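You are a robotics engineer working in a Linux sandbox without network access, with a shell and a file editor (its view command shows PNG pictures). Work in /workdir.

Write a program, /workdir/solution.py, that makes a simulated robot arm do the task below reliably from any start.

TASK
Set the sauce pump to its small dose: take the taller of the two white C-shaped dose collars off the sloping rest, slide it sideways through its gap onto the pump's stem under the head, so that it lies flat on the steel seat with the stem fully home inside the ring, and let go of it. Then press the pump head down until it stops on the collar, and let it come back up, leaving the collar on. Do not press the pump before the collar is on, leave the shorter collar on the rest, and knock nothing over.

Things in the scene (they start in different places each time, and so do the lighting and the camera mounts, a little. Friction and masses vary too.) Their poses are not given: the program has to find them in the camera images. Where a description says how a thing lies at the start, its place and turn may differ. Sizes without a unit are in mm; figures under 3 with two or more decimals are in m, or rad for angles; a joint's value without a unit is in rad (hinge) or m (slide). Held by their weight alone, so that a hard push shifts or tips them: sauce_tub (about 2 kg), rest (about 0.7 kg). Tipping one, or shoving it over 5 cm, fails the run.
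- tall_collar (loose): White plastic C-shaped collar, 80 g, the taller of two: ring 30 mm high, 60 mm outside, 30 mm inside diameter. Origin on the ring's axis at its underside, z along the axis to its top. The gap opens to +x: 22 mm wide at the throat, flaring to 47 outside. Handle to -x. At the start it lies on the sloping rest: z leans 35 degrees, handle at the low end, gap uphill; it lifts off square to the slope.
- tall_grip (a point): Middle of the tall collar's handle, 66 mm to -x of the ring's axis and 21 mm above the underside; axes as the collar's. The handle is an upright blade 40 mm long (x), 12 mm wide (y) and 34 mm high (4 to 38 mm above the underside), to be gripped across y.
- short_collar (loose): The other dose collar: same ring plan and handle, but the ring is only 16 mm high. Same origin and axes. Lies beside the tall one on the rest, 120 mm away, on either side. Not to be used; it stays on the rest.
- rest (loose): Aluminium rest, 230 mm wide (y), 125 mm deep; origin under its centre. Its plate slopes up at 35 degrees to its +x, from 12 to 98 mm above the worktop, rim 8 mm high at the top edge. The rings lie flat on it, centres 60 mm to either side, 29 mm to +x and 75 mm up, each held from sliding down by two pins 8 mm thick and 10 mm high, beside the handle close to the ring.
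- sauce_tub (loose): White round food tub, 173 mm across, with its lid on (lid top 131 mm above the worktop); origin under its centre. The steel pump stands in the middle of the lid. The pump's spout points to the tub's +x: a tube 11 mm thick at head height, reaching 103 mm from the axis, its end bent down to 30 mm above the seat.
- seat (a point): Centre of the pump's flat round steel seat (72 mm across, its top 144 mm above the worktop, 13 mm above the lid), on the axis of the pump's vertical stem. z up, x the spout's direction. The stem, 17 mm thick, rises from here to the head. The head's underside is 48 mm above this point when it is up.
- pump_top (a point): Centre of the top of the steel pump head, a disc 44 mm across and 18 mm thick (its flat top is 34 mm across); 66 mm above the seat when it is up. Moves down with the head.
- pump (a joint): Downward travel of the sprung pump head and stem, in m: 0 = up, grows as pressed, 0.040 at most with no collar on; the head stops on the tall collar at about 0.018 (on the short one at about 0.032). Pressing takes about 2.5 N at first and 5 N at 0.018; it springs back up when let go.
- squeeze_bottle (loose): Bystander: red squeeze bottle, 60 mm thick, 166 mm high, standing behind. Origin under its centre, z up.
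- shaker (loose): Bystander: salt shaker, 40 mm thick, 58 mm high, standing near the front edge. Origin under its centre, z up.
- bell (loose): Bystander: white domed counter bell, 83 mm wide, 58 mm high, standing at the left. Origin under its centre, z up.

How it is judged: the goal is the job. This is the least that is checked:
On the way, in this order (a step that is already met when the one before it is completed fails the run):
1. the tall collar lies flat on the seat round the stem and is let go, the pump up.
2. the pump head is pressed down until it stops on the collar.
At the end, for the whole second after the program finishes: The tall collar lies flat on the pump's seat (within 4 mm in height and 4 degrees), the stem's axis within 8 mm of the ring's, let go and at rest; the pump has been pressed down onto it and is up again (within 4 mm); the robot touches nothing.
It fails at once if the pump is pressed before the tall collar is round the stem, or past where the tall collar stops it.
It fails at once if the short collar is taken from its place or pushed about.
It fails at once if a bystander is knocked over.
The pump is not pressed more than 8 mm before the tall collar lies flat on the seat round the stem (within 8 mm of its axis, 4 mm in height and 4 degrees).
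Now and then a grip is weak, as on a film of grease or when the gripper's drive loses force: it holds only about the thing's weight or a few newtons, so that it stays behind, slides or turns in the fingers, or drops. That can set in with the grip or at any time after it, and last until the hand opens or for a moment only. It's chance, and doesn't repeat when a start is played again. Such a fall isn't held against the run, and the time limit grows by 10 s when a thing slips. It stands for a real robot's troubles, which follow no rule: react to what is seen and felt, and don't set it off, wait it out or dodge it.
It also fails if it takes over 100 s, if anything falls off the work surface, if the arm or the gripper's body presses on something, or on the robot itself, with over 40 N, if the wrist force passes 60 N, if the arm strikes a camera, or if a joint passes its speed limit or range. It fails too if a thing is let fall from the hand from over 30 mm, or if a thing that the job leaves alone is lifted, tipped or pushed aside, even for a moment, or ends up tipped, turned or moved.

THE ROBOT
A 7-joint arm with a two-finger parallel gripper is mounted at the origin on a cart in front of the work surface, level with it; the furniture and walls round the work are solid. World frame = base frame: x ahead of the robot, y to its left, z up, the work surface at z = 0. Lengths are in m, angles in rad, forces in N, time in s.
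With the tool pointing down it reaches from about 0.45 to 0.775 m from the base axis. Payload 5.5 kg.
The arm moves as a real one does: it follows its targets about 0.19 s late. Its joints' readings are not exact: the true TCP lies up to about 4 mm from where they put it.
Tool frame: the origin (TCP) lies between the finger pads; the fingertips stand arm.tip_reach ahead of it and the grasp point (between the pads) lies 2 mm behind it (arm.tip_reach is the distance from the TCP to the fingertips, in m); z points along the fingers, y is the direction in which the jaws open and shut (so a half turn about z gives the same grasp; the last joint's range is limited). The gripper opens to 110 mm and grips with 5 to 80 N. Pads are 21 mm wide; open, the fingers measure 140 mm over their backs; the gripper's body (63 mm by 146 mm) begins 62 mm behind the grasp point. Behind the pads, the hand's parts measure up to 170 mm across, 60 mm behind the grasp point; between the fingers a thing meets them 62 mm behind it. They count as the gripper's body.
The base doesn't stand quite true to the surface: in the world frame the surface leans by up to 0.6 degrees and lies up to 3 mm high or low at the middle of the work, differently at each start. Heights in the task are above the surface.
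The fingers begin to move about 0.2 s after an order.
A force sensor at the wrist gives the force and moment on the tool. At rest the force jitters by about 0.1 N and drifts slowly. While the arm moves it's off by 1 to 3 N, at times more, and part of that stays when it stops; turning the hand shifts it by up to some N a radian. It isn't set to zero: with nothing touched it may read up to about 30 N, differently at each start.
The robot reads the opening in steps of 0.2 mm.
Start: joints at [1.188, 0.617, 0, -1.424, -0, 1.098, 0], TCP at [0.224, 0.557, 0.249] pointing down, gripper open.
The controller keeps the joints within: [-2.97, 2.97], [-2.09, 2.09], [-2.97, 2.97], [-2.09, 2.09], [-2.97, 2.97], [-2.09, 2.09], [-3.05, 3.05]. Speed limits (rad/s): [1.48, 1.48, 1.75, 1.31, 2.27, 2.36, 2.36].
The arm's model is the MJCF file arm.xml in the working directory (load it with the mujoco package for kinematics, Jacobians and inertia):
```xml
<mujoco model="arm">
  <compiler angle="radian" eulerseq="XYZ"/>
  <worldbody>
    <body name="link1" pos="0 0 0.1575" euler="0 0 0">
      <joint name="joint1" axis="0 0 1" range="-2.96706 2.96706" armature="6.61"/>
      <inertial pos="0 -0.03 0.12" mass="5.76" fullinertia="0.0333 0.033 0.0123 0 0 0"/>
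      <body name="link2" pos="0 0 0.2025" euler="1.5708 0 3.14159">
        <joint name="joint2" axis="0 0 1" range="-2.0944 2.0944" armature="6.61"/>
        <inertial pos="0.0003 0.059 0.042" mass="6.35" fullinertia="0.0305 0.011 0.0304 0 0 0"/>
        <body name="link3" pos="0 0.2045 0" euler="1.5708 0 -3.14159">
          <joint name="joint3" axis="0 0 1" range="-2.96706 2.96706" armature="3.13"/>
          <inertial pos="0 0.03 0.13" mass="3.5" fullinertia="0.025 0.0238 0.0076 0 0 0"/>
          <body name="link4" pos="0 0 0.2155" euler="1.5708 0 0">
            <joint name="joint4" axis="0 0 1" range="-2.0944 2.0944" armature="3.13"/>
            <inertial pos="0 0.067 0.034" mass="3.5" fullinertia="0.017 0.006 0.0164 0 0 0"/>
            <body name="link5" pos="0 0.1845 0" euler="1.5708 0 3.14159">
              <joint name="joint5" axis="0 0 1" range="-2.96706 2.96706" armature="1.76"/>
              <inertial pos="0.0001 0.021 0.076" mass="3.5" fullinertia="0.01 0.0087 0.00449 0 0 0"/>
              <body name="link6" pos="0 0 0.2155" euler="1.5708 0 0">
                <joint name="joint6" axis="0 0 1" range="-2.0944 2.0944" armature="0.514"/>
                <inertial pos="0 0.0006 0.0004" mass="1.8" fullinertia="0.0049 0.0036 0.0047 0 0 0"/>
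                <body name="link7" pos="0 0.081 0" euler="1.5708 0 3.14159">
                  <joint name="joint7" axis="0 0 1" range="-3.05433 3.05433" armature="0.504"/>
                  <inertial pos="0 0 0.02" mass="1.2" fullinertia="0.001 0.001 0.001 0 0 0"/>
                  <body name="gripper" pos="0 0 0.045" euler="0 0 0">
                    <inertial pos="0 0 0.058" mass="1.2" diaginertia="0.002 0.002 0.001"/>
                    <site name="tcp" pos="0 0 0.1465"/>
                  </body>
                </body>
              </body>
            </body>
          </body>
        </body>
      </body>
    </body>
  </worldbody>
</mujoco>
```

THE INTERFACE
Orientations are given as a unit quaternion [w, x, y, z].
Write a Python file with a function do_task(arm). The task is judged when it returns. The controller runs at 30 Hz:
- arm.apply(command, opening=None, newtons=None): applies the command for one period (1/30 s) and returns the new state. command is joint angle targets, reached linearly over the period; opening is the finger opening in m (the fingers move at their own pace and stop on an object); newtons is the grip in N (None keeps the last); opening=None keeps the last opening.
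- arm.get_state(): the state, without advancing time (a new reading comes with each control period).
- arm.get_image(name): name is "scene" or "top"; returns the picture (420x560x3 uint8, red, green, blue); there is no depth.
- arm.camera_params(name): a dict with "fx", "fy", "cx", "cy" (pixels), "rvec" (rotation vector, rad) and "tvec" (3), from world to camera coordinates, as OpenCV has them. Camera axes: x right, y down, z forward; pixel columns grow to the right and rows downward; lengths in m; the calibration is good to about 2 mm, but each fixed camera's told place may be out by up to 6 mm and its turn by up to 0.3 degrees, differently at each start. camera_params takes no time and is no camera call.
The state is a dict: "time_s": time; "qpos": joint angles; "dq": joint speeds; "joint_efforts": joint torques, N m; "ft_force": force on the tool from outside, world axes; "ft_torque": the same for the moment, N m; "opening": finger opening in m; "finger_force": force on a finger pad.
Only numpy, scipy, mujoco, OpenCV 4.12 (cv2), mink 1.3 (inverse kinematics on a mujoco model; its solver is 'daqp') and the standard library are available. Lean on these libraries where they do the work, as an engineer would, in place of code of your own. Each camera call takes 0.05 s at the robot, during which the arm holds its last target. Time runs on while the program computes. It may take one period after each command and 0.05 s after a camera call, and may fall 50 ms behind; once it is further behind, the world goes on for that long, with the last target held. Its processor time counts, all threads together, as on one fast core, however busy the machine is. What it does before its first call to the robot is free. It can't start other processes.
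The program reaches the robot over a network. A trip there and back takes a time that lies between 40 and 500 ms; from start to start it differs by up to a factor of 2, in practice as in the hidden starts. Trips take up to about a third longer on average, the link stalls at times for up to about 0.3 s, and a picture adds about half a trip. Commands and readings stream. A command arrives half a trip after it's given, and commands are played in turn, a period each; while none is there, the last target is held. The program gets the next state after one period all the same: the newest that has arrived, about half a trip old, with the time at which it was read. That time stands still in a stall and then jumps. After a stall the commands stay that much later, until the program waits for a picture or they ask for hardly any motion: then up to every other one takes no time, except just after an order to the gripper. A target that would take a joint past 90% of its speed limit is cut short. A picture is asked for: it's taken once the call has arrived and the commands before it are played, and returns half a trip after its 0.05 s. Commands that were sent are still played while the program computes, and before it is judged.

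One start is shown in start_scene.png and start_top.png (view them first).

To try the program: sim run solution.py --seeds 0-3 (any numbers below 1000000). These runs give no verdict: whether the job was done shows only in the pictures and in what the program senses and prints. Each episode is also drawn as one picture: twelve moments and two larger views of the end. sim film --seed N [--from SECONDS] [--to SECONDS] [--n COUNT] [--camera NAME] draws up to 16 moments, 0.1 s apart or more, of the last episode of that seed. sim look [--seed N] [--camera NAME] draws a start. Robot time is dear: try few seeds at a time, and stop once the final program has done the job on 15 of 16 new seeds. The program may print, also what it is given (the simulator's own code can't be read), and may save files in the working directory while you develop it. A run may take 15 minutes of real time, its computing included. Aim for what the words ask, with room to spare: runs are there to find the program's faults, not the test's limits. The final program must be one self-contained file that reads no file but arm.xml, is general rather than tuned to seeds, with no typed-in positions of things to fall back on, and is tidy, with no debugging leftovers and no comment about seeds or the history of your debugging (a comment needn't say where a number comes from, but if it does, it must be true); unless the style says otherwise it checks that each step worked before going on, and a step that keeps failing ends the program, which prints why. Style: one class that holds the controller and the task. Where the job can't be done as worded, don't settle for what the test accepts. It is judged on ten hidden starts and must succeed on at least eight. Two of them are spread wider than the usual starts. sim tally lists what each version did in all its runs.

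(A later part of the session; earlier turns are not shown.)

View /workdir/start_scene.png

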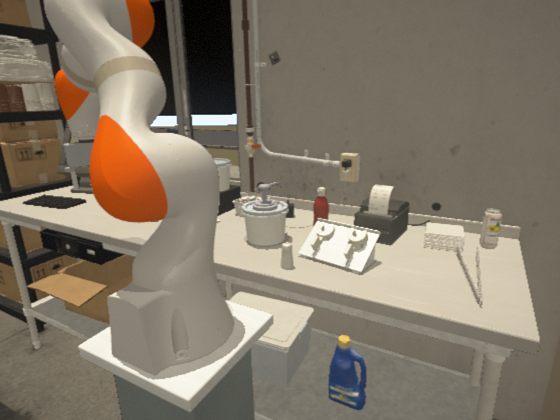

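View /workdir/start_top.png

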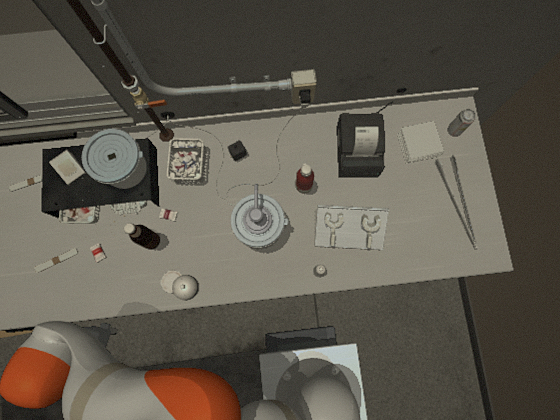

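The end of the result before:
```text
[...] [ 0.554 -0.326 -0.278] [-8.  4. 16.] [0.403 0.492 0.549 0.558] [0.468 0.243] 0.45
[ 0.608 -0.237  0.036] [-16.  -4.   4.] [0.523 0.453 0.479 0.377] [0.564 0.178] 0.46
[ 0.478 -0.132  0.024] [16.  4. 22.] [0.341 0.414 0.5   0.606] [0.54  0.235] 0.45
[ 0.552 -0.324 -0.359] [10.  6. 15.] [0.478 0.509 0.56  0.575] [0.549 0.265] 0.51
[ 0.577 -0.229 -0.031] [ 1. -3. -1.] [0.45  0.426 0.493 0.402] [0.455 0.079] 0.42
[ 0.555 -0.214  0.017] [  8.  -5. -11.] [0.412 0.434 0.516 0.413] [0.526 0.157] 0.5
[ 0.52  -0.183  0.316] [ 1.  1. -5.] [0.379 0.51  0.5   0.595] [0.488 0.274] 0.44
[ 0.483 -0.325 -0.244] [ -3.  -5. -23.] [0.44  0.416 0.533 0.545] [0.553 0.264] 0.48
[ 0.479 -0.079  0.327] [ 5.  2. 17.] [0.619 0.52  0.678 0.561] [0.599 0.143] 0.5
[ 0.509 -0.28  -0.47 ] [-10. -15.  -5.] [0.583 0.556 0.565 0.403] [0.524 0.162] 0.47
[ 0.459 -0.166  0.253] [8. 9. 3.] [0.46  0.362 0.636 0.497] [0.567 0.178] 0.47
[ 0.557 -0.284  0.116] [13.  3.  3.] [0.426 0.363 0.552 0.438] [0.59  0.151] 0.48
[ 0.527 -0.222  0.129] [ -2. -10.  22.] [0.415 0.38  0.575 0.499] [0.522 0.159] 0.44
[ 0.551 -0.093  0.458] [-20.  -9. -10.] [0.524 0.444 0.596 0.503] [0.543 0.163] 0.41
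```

```bash
cd /workdir; cat > dev/avg.py <<'E'
from v0 import *
o=pickle.load(open('data/v0.pkl','rb'))
def rect(v,T,xr,yr,k=4000):
    X,Y=np.meshgrid(np.arange(xr[1],xr[0],-1/k),np.arange(yr[1],yr[0],-1/k),indexing='ij')
    uv=v.proj(tr(T,np.c_[X.ravel(),Y.ravel(),0*X.ravel()])).reshape(*X.shape,2).astype(np.float32)
    im=cv2.remap(v.im.astype(np.float32),uv,None,cv2.INTER_CUBIC);return (im-im.mean())/im.std()
rows=[]
for n in('top','scene'):
    acc=[0]*5
    for f,s,xt,xs,tb in o:
        d=pickle.load(open(f,'rb'));v=View(np.mean(d[n],0),d[n+'_p']);T=P3(xt if n=='top' else xs)@S
        for i,(sd,h) in enumerate([(s,0),(s,.03),(s,.038),(-s,.016)]):
            acc[i]=acc[i]+rect(v,T@pose((.035,.06*sd,h)),(-.125,.06),(-.06,.06))
    rows.append(np.hstack(acc[:4])/20)
im=np.clip(np.vstack(rows)*60+128,0,255).astype(np.uint8)[...,::-1].copy()
H=rows[0].shape[0]
for r in range(2):
  for c in range(4):
    for x in range(-120,60,10):
      for y in range(-50,60,10): cv2.circle(im,(c*480+240-y*4,r*H+240-x*4),3 if x==y==0 else 1,(0,0,255),-1)
cv2.imwrite('/tmp/a.png',im)
acc=[0,0,0]
for f,s,xt,xs,tb in o:
    d=pickle.load(open(f,'rb'));v=View(np.mean(d['top'],0),d['top_p'])
    for i,z in enumerate((.131,.144,.21)): acc[i]=acc[i]+rect(v,pose((tb[0],tb[1],z)),(-.1,.1),(-.1,.1),3000)/20
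im=np.clip(np.hstack(acc)*60+128,0,255).astype(np.uint8)[...,::-1].copy()
for c in range(3):
    for x in range(-90,100,10): cv2.circle(im,(c*600+300+x*3,300),1,(0,0,255),-1);cv2.circle(im,(c*600+300,300+x*3),1,(0,0,255),-1)
cv2.imwrite('/tmp/b.png',im)
E
python dev/avg.py
cat > dev/hand.py <<'E'
import numpy as np, mujoco, mink, pickle, time, cv2
from scipy.spatial.transform import Rotation as Rot
m=mujoco.MjModel.from_xml_path('arm.xml');cfg=mink.Configuration(m)
def ik(p,R,q):
    cfg.update(q);t=mink.FrameTask('tcp','site',1,.3);t.set_target(mink.SE3.from_rotation_and_translation(mink.SO3.from_matrix(R),np.array(p)))
    po=mink.PostureTask(m,np.array([0,0,1e-2,0,0,0,0]));po.set_target(np.zeros(7))
    for i in range(60): cfg.integrate_inplace(mink.solve_ik(cfg,[t,po],1,'daqp',1e-3),1)
    return cfg.q.copy()
def R_(yaw,tilt): return (Rot.from_euler('z',yaw)*Rot.from_euler('y',np.pi-tilt)).as_matrix()
def do_task(arm):
    q=arm.get_state()['qpos'];D={n+'_p':arm.camera_params(n) for n in('top','scene')};D['shots']=[];log=[]
    def shot():
        D['shots'].append((arm.get_state(),{n:arm.get_image(n) for n in('top','scene')}))
    def go(q1,op=None,T=None):
        nonlocal q
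        n=int(max(np.abs(q1-q).max()*60,20)) if T is None else int(T*30)
        for s in np.linspace(0,1,n): log.append((q+(q1-q)*(3-2*s)*s*s,arm.apply(q+(q1-q)*(3-2*s)*s*s,op)))
        q=q1
        for i in range(35): log.append((q,arm.apply(q,op)))
    shot()
    go(ik((.3,.5,.35),R_(.8,0),q))
    for p,y,t,op in[((.55,.0,.3),0,0,.11),((.55,-.15,.2),0,0,.11),((.6,-.15,.2),0,.5,.11),((.6,-.15,.2),0,.5,.03),((.68,-.05,.25),0,1.,.11),((.68,-.05,.25),0,1.,.0),((.55,-.15,.2),-1.2,.2,.11),((.55,-.15,.2),.6,0,.06)]:
        go(ik(p,R_(y,t),q),op);shot();print(q.round(2))
    D['log']=log
    pickle.dump(D,open(f'data/hand_{time.time():.1f}.pkl','wb'))
E
sim run dev/hand.py --seeds 3
```

View /tmp/a.png

View /tmp/b.png

```text
seed 3: ran (40.74 s)
  peaks (forces smoothed over 0.04 s; joint_speed as a share of its limit): {'wrist_N': 3.39, 'joint_speed': 0.51}
  printed:
    [ 0.01  0.46 -0.02 -1.54  0.01  1.15 -0.01]
    [-0.26  0.62 -0.   -1.57  0.    0.96 -0.27]
    [-0.36  0.53  0.07 -1.83  0.37  0.32 -0.63]
    [-0.33  0.53  0.02 -1.83  0.43  0.33 -0.69]
    [-0.26  0.55  0.18 -1.97 -0.1  -0.36 -0.05]
    [-0.14  0.54  0.04 -1.97 -0.22 -0.37  0.13]
    [-0.14  0.57 -0.07 -1.67 -0.18  0.81  1.13]
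    [-0.29  0.62  0.03 -1.57 -0.02  0.96 -0.85]
seed 3 drawn, picture: /workdir/pics/film_21_3.png
1 run
```

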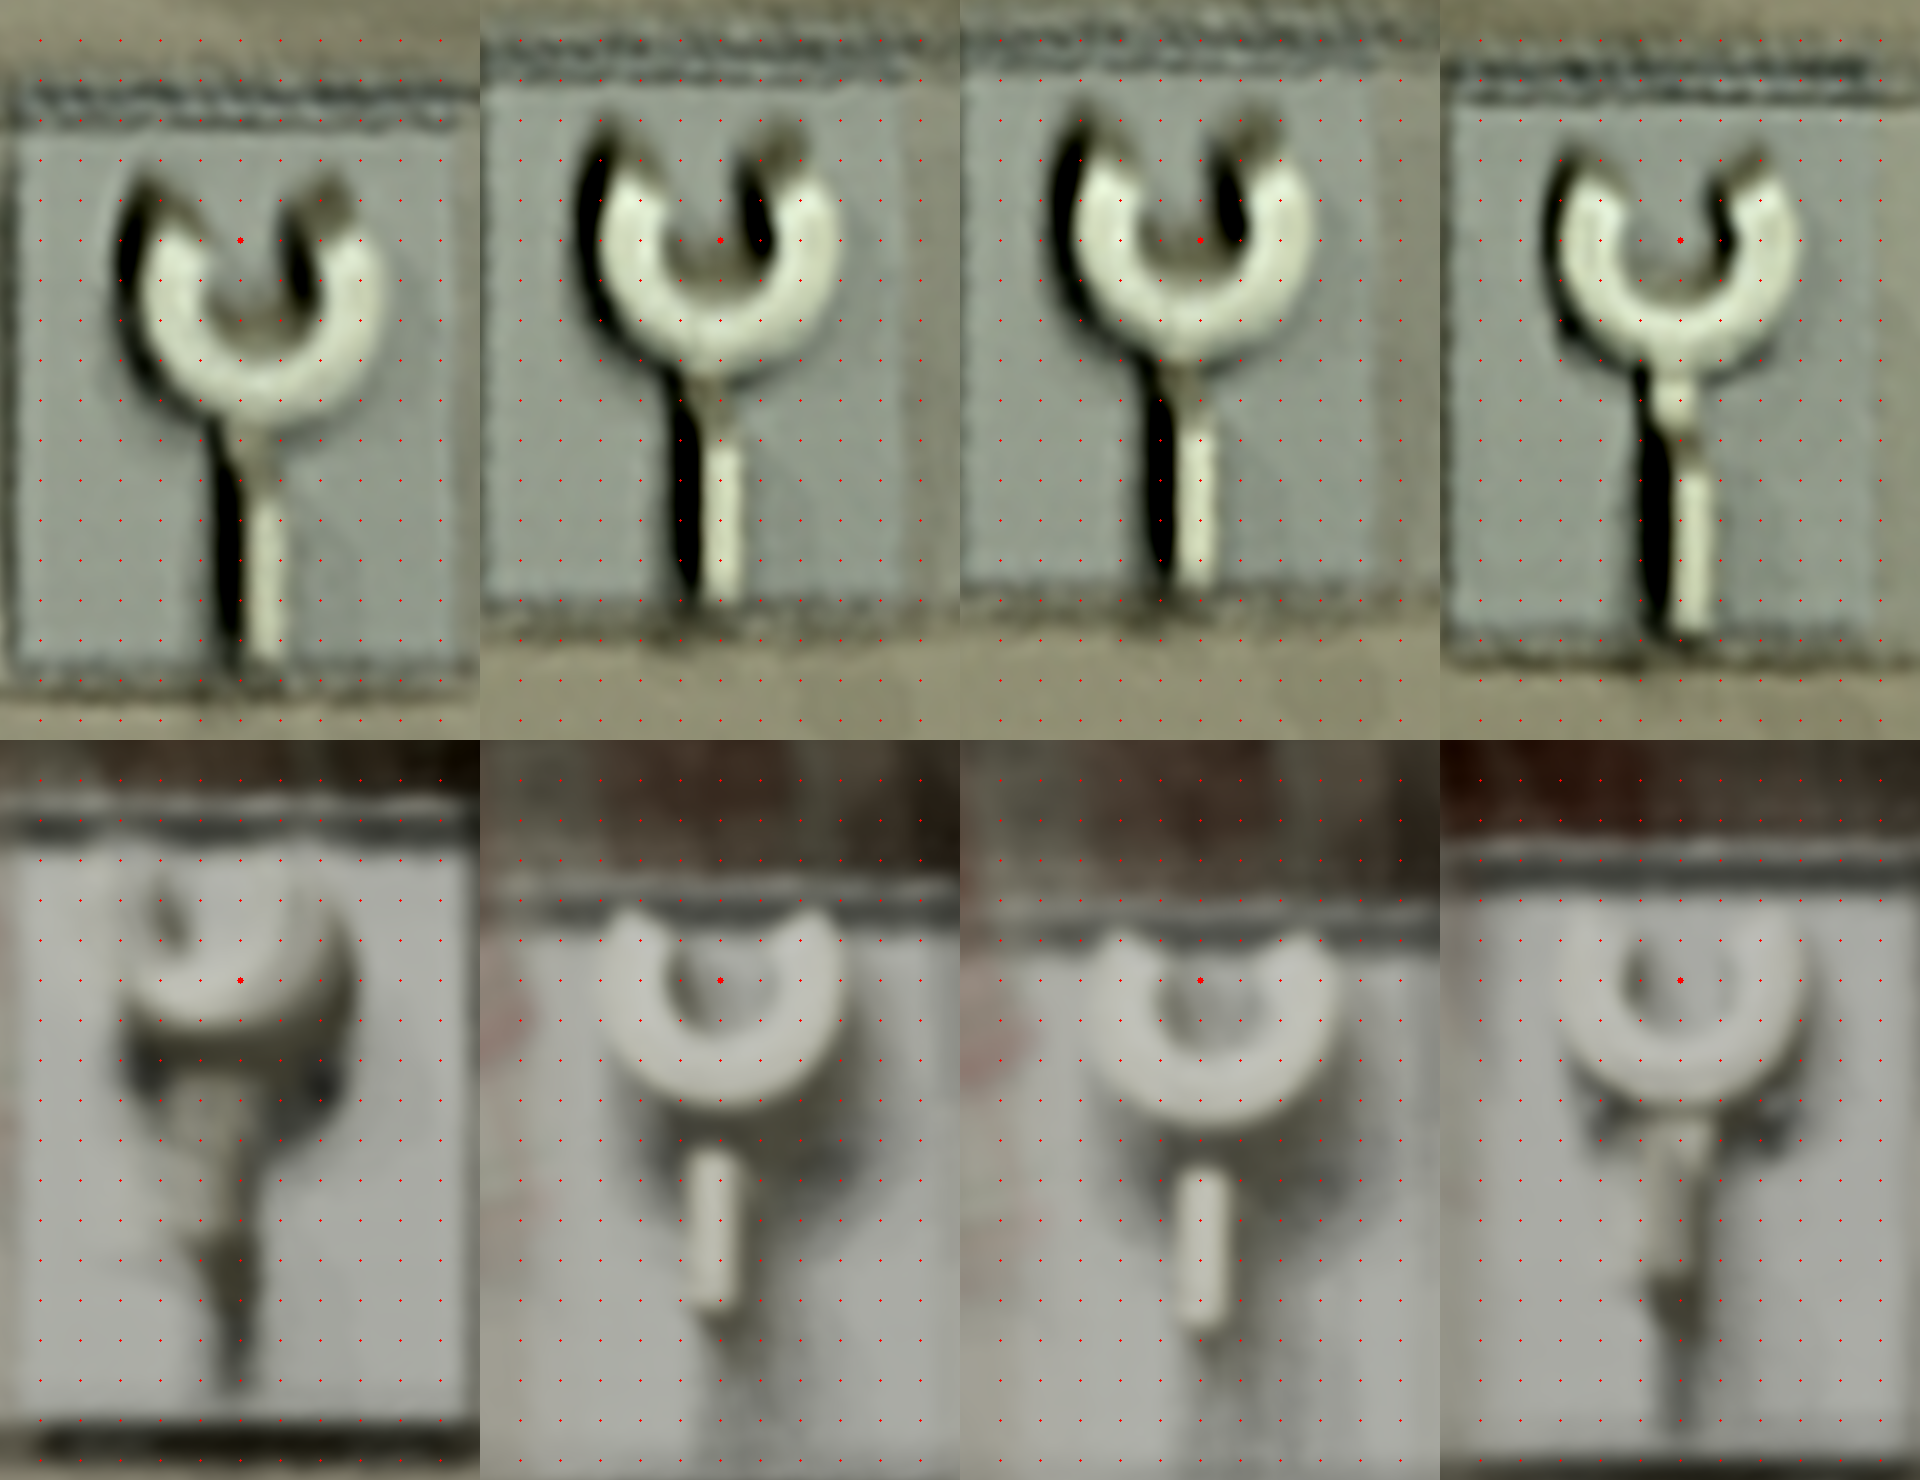

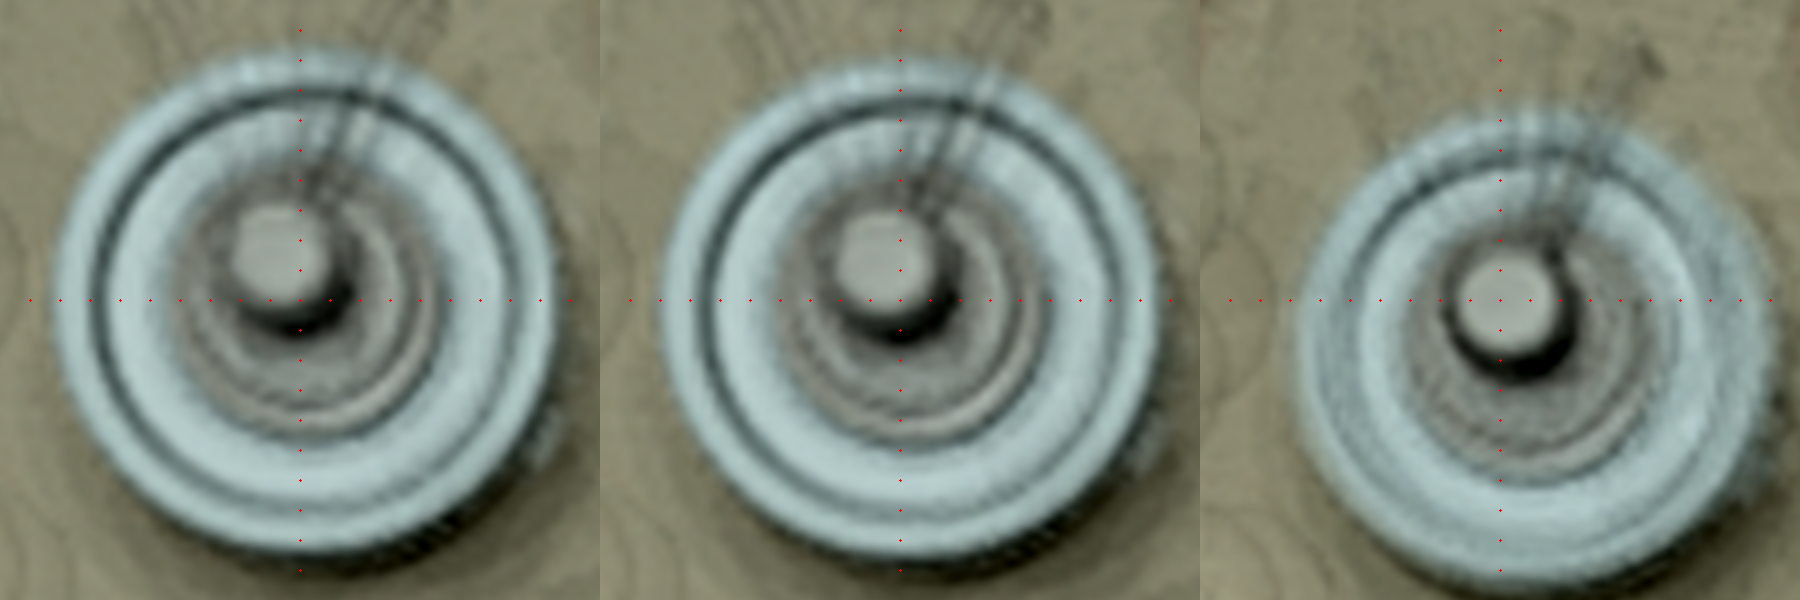

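```bash
cd /workdir; cat > dev/hv.py <<'E'
from v0 import *
import mujoco
m=mujoco.MjModel.from_xml_path('arm.xml');dd=mujoco.MjData(m)
def fk(q):
    dd.qpos[:]=q;mujoco.mj_kinematics(m,dd);T=np.eye(4);T[:3,3]=dd.site_xpos[0];T[:3,:3]=dd.site_xmat[0].reshape(3,3);return T
if __name__=='__main__':
  D=pickle.load(open(sorted(glob.glob('data/hand_*'))[-1],'rb'))
  for n in('top','scene'):
    t=[]
    for s,ims in D['shots'][1:]:
        v=View(ims[n],D[n+'_p']);T=fk(s['qpos']);c=v.proj(tr(T,np.array([[0,0,-.05]])))[0].round().astype(int)
        k=5;im=cv2.resize(ims[n][c[1]-50:c[1]+50,c[0]-50:c[0]+50,::-1],None,fx=k,fy=k,interpolation=cv2.INTER_CUBIC)
        for p in v.proj(tr(T,np.array([[0,s['opening']/2,.011],[0,-s['opening']/2,.011]]))): cv2.circle(im,tuple(((p-c+50.5)*k).astype(int).tolist()),2,(0,255,0),-1)
        t.append(im)
    cv2.imwrite(f'/tmp/h_{n}.png',np.vstack([np.hstack(t[:4]),np.hstack(t[4:8])]))
  for i in range(0,len(D['log']),12):
    q,s=D['log'][i];print(i,round(s['time_s'],2),((fk(s['qpos'])[:3,3]-fk(q)[:3,3])*1000).round(1),s['ft_force'].round(2),s['ft_torque'].round(3),s['opening'],s['finger_force'])
E
python dev/hv.py
```

View /tmp/h_top.png

View /tmp/h_scene.png

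View /workdir/pics/film_21_3.png

```text
0 1.32 [ 0. -0.  0.] [2.26 0.08 0.27] [ 0.    -0.031  0.016] 0.110528 0.0
12 1.67 [-54.7  36.4 -70.3] [ 2.31 -0.07  0.25] [ 0.001 -0.035  0.017] 0.110528 0.0
24 2.1 [-65.2  50.7 -88.4] [-0.15  0.72 -1.4 ] [0.059 0.057 0.023] 0.110528 0.0
36 2.41 [-20.   19.5 -29.8] [ 3.31 -1.23  2.93] [-0.037 -0.108  0.015] 0.110528 0.0
48 2.91 [-0.2  0.2 -0.3] [ 2.39 -0.32 -0.07] [-0.009 -0.036  0.017] 0.110528 0.0
60 3.31 [-9.8  6.7  1. ] [ 2.5  -0.2   0.09] [-0.003 -0.037  0.015] 0.110528 0.0
72 3.72 [-89.9  74.3  10. ] [ 2.21 -0.07  0.09] [ 0.015 -0.02   0.013] 0.110528 0.0
84 4.06 [-163.5  190.5   21.6] [ 1.63 -0.25  1.02] [0.067 0.04  0.011] 0.11 0.0
96 4.52 [-115.   248.9   23.7] [ 2.24  1.52 -0.55] [ 0.044 -0.043  0.018] 0.11 0.0
108 4.86 [-48.  239.1  21. ] [ 3.42  0.97 -1.28] [ 0.004 -0.097  0.009] 0.11 0.0
120 5.3 [ -3.5 106.8   9.1] [ 3.66 -1.18 -0.84] [-0.049 -0.076 -0.002] 0.11 0.0
132 5.72 [ 0.6 10.8  0.9] [ 2.13 -1.56  0.81] [-0.134 -0.052 -0.004] 0.11 0.0
144 6.08 [0.  0.2 0. ] [ 2.46 -0.67  0.12] [-0.017 -0.048 -0.004] 0.11 0.0
156 8.27 [-4.1 25.3 17. ] [ 2.56 -0.48  0.11] [-0.013 -0.038 -0.01 ] 0.11 0.0
168 8.62 [ -0.9 145.4  96.9] [ 2.52 -0.35  0.06] [-0.02  -0.045 -0.005] 0.11 0.0
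180 8.99 [  6.3 103.2  68.7] [ 3.9  -4.72 -2.08] [-0.249 -0.067 -0.002] 0.11 0.0
192 9.48 [0.8 4.9 3.3] [ 2.21 -2.46 -0.29] [-0.101 -0.033  0.008] 0.11 0.0
204 9.83 [0.  0.1 0.1] [ 2.44 -0.77  0.12] [-0.031 -0.041 -0.003] 0.11 0.0
216 11.93 [-12.1  -7.4   5.1] [ 2.47 -0.58  0.11] [-0.016 -0.04  -0.004] 0.11 0.0
228 12.28 [-38.3 -12.1   6.6] [ 2.41 -0.6   0.46] [-0.027 -0.041 -0.001] 0.11 0.0
240 12.68 [-34.3   7.9  -5.5] [ 2.67 -0.07  0.34] [-0.079  0.129  0.003] 0.11 0.0
252 13.11 [-8.5 11.  -5.8] [ 2.15 -0.76 -0.01] [-0.083  0.479  0.   ] 0.11 0.0
264 13.37 [-1.4  3.5 -1.7] [ 2.47 -1.07  0.9 ] [-0.063  0.62  -0.003] 0.11 0.0
276 13.87 [-0.  0. -0.] [ 2.36 -0.55  0.15] [-0.034  0.662 -0.001] 0.11 0.0
288 16.11 [ 0.1 -0.   0.1] [ 2.3  -0.56  0.23] [-0.029  0.667 -0.004] 0.11 0.0
300 16.5 [ 0.  0. -0.] [ 2.33 -0.52  0.38] [-0.026  0.659 -0.003] 0.11 0.0
312 16.85 [-0.1  0.  -0.1] [ 2.31 -0.6   0.21] [-0.027  0.663 -0.005] 0.030799999999999998 0.0
324 17.23 [ 0.  0. -0.] [ 2.54 -0.61  0.38] [-0.031  0.665 -0.002] 0.02992 0.0
336 19.31 [-0.5 -0.   0.1] [ 2.49 -0.46  0.26] [-0.028  0.665  0.004] 0.02992 0.0
348 19.66 [-22.   -7.6  -3.1] [ 2.35 -0.44  0.33] [-0.031  0.667 -0.002] 0.02992 0.0
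360 20.11 [-58.1 -50.5 -26.3] [ 2.07 -1.43 -0.16] [-0.029  0.691 -0.001] 0.068816 0.0
372 20.39 [-62.  -93.5 -47.5] [ 1.71 -1.81 -0.16] [ 0.041  0.79  -0.024] 0.10982399999999999 0.0
384 20.93 [-13.6 -38.1 -18.2] [3.49 0.2  1.64] [0.102 1.068 0.035] 0.11 0.0
396 21.34 [-0.8 -3.  -1.5] [ 2.12 -0.02 -0.03] [-0.002  1.196  0.028] 0.11 0.0
408 21.74 [-0. -0. -0.] [ 2.33 -0.8   0.53] [-0.036  1.213 -0.007] 0.11 0.0
420 23.79 [-0.   0.1  0.5] [ 2.23 -0.72  0.52] [-0.036  1.199 -0.01 ] 0.11 0.0
432 24.1 [ 0.  -0.  -0.1] [ 2.32 -0.72  0.7 ] [-0.032  1.207 -0.002] 0.10700799999999999 0.0
444 24.57 [ 0.  -0.  -0.4] [ 2.1  -0.51  0.67] [-0.034  1.212 -0.01 ] 0.000528 0.0
456 24.94 [ 0.  0. -0.] [ 2.28 -0.55  0.43] [-0.023  1.213 -0.016] 0.000528 0.0
468 27.18 [0.2 0.7 0.8] [ 2.26 -0.6   0.37] [-0.033  1.208  0.   ] 0.000528 0.0
480 27.57 [ 6.7 15.3 16.9] [ 2.17 -0.64  0.44] [-0.029  1.206 -0.005] 0.000528 0.0
492 27.98 [26.  40.3 38.9] [ 2.48 -0.89  0.42] [-0.006  1.182  0.01 ] 0.093808 0.0
504 28.38 [53.8 53.7 38.8] [ 2.05 -0.43  1.16] [ 3.500e-02  1.104e+00 -1.000e-03] 0.11 0.0
516 28.69 [78.7 54.  21.6] [ 2.1  -0.22  0.23] [ 0.098  0.951 -0.006] 0.11 0.0
528 29.12 [71.9 33.8 -3.3] [ 2.56 -1.79  0.16] [ 0.178  0.661 -0.009] 0.11 0.0
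540 29.5 [38.8 14.2 -8.1] [ 1.45 -0.91 -0.15] [ 0.235  0.359 -0.015] 0.11 0.0
552 29.9 [ 8.6  2.6 -2.7] [ 2.86 -1.93  0.36] [ 0.247  0.153 -0.018] 0.11 0.0
564 30.38 [ 0.1  0.  -0. ] [ 2.15 -1.19  0.1 ] [ 0.246  0.063 -0.006] 0.11 0.0
576 32.55 [0. 0. 0.] [ 2.15 -1.08 -0.  ] [ 0.251  0.064 -0.006] 0.11 0.0
588 32.99 [0.2 0.2 0.3] [ 2.11 -1.09  0.06] [ 0.252  0.051 -0.01 ] 0.11 0.0
600 33.38 [0.4 0.5 0.7] [ 1.93 -1.29  0.17] [ 0.243  0.06  -0.004] 0.060719999999999996 0.0
612 33.72 [0.5 0.5 0.9] [ 2.68 -0.55  0.19] [ 0.236  0.049 -0.012] 0.060016 0.0
624 34.21 [0.3 0.3 0.6] [ 2.88 -0.88  0.43] [ 0.194  0.028 -0.017] 0.060016 0.0
636 34.6 [0.1 0.  0.2] [ 2.5  -0.64  0.21] [ 0.183  0.016 -0.007] 0.060016 0.0
648 35.02 [-0.2 -0.2 -0.3] [ 2.53 -0.31  0.01] [ 0.129  0.004 -0.011] 0.060016 0.0
660 35.36 [-0.4 -0.4 -0.7] [ 3.15 -0.61  0.29] [ 0.104 -0.005 -0.008] 0.060016 0.0
672 35.77 [-0.4 -0.4 -0.9] [ 2.82 -0.71  0.1 ] [ 0.058 -0.03   0.003] 0.060016 0.0
684 36.22 [-0.3 -0.3 -0.6] [ 2.64 -0.33  0.17] [ 0.016 -0.039  0.008] 0.060016 0.0
696 36.62 [-0.1 -0.1 -0.2] [ 1.88 -0.17  0.35] [-0.011 -0.039  0.012] 0.060016 0.0
708 36.95 [-0. -0. -0.] [ 2.66 -0.34  0.01] [-0.012 -0.042  0.016] 0.060016 0.0
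720 37.41 [ 0. -0. -0.] [ 2.68 -0.17  0.27] [-0.018 -0.045  0.014] 0.060016 0.0
```

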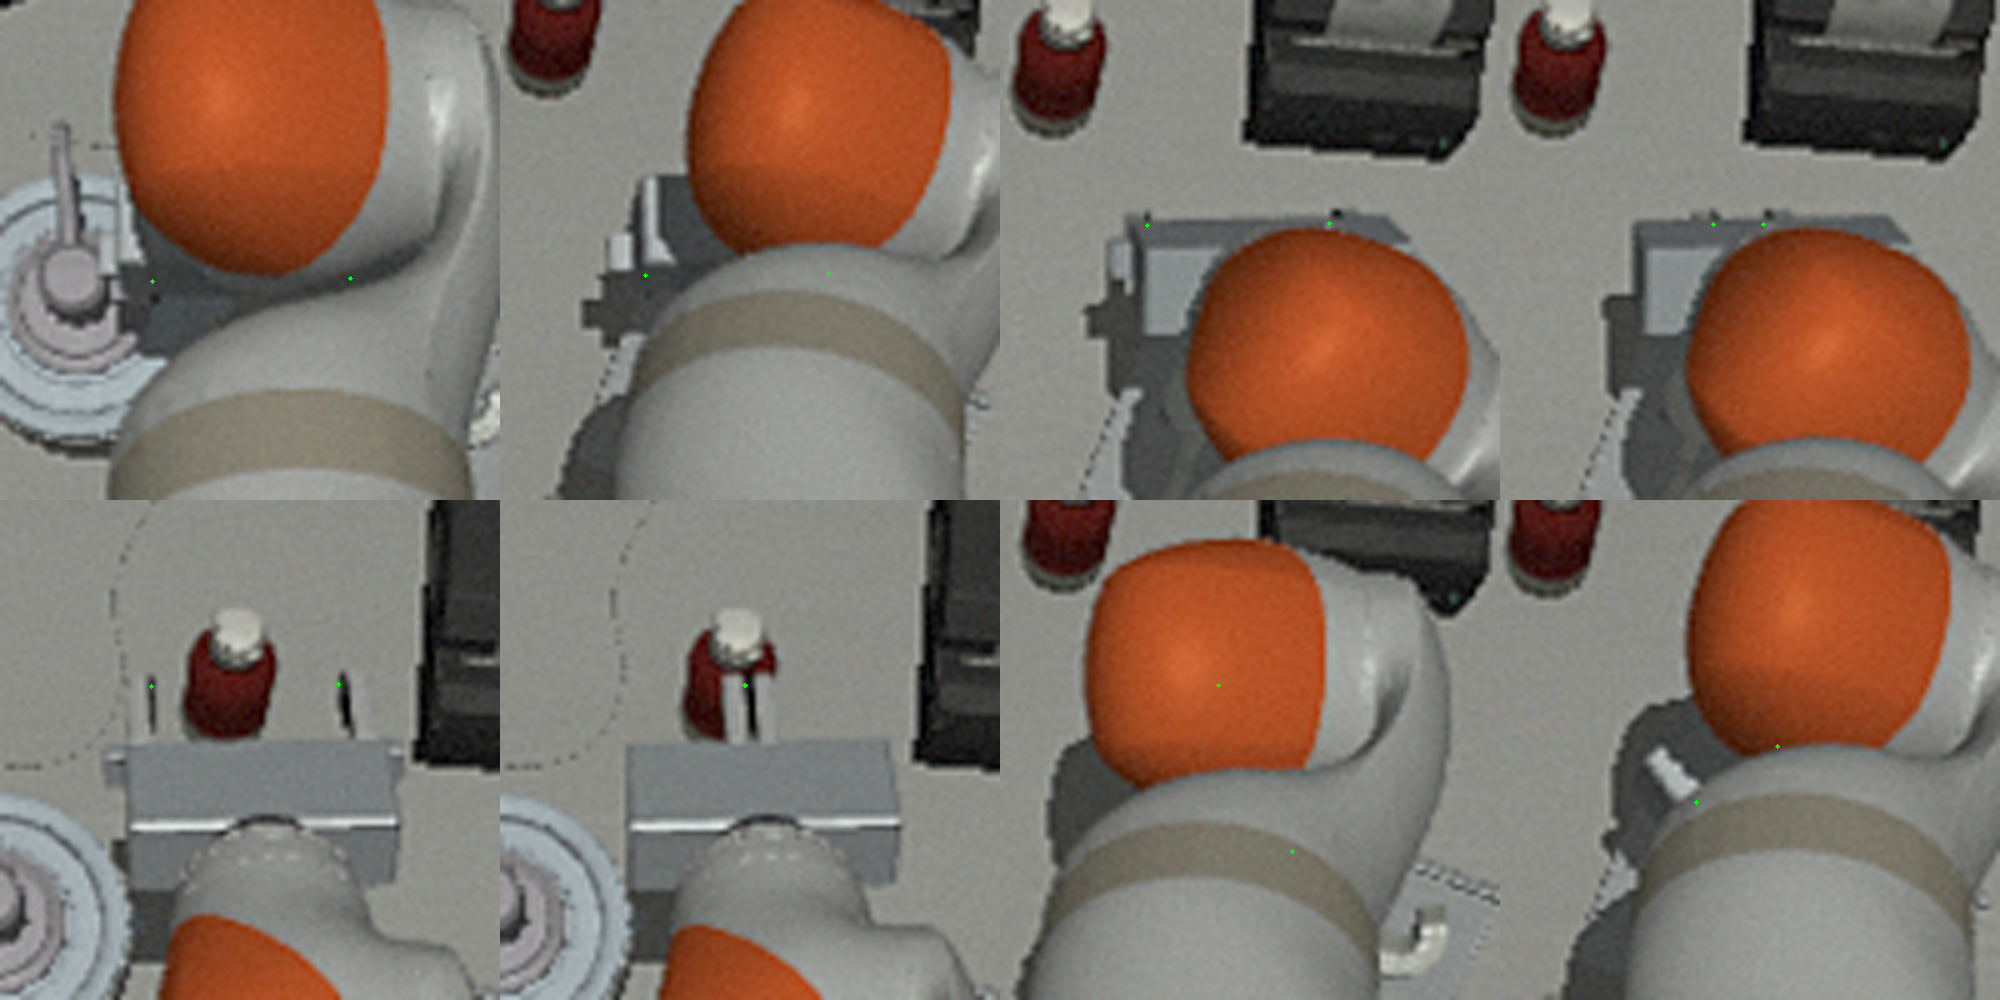

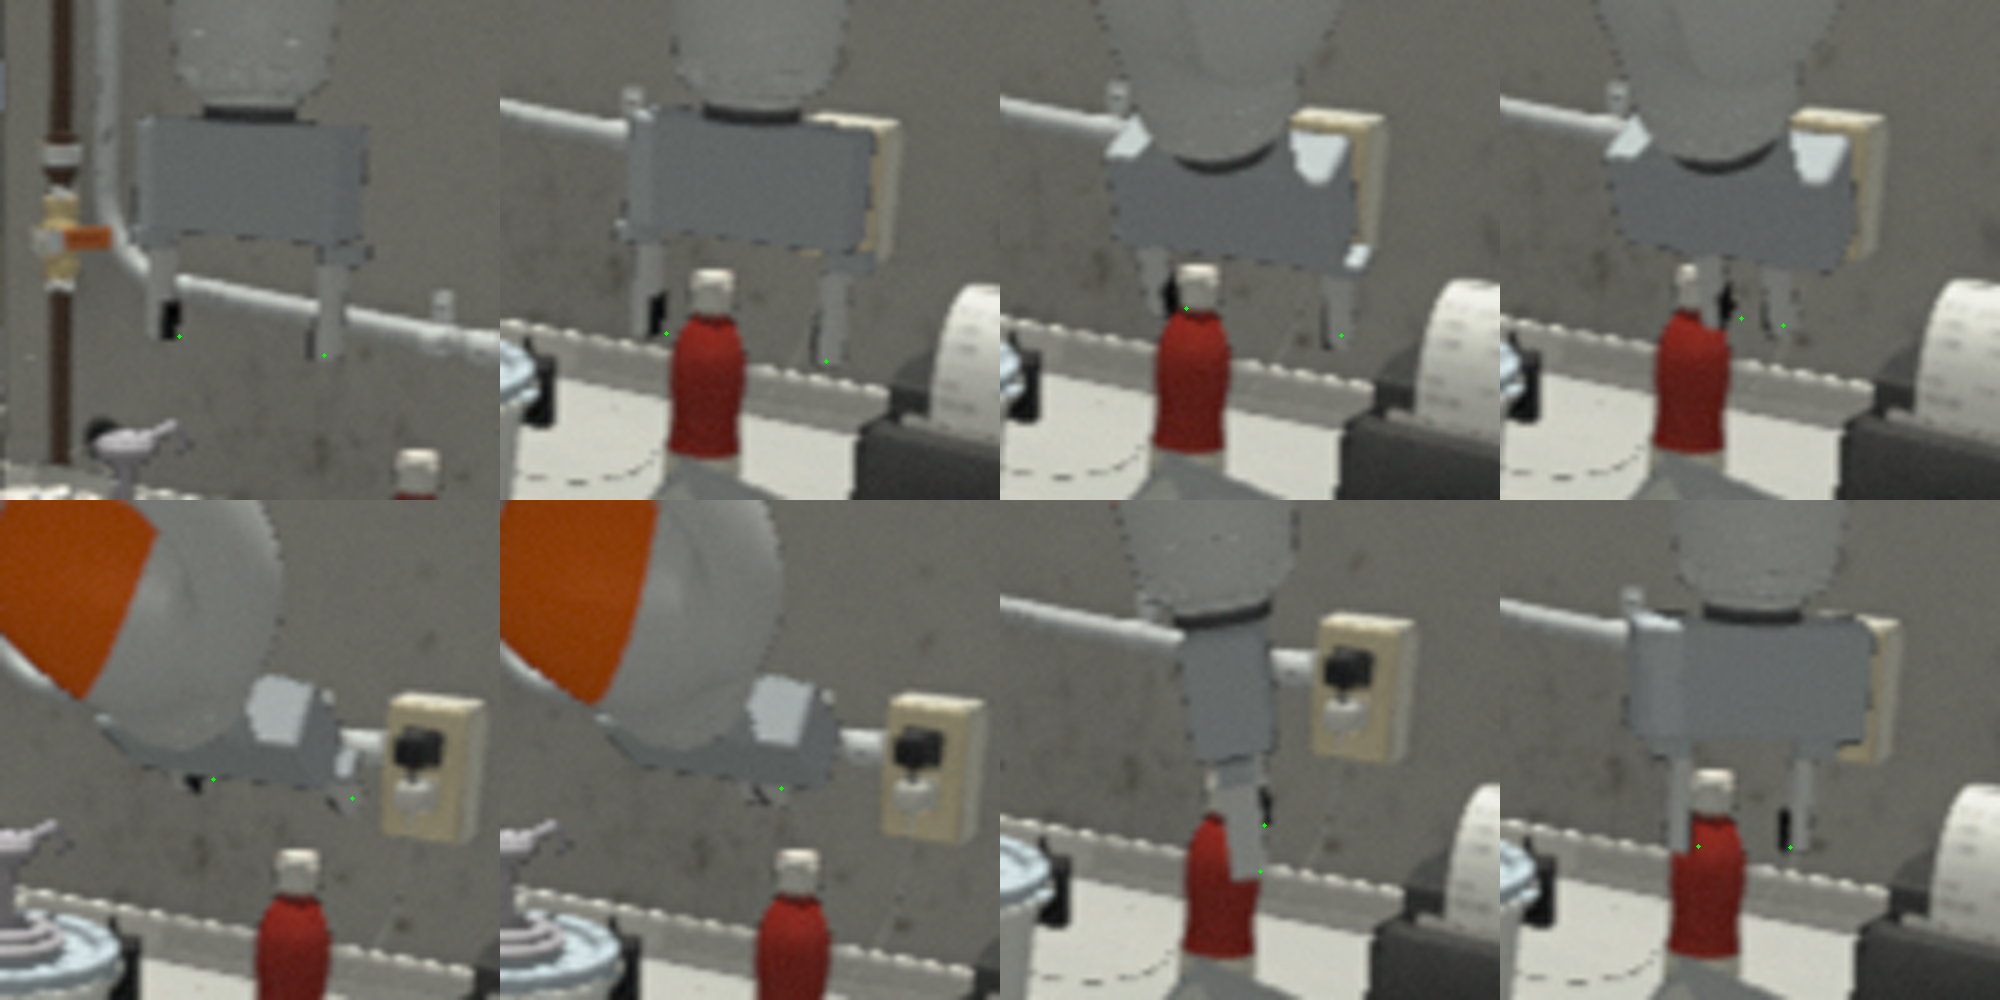

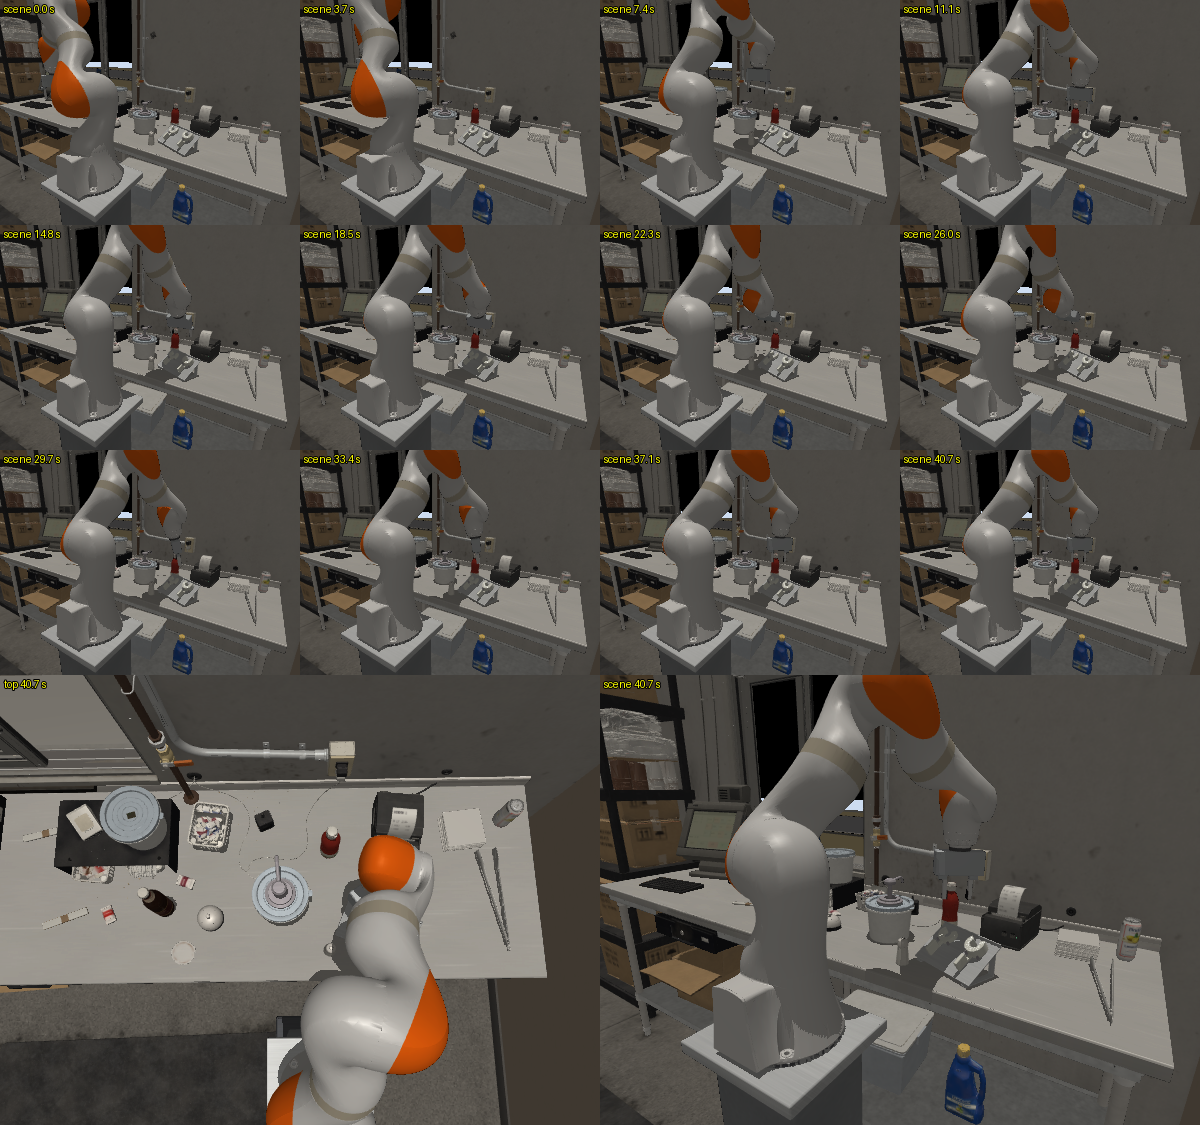

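```bash
cd /workdir; cat > dev/hv2.py <<'E'
from hv import *
import itertools
D=pickle.load(open(sorted(glob.glob('data/hand_*'))[-1],'rb'))
def box(lo,hi):
    c=np.array(list(itertools.product(*zip(lo,hi))));return [(c[i],c[j]) for i in range(8) for j in range(i) if bin(i^j).count('1')==1]
t=[]
for n,i,sh in[('top',5,(1,-1.5)),('top',6,(1,-1.5)),('scene',1,(-1.5,0)),('scene',2,(-1.5,0)),('scene',7,(-1.5,0)),('scene',8,(-1.5,0))]:
    s,ims=D['shots'][i];v=View(ims[n],D[n+'_p']);T=fk(s['qpos']);c=v.proj(tr(T,np.array([[0,0,-.06]])))[0].round().astype(int)
    k=9;im=cv2.resize(ims[n][c[1]-36:c[1]+36,c[0]-36:c[0]+36,::-1],None,fx=k,fy=k,interpolation=cv2.INTER_CUBIC);im=cv2.convertScaleAbs(im,alpha=2,beta=-80)
    o=s['opening']/2
    for a,b in box((-.025,-.073,-.1365),(.025,.073,-.064))+box((-.0105,o,-.064),(.0105,o+.015,.011))+box((-.0105,-o-.015,-.064),(.0105,-o,.011)):
        for p in v.proj(tr(T,np.linspace(a,b,12))): cv2.circle(im,tuple(((p+sh-c+36.5)*k).astype(int).tolist()),1,(0,255,0),-1)
    t.append(im)
cv2.imwrite('/tmp/a.png',np.vstack([np.hstack(t[:3]),np.hstack(t[3:])]))
E
python dev/hv2.py
```

View /tmp/a.png

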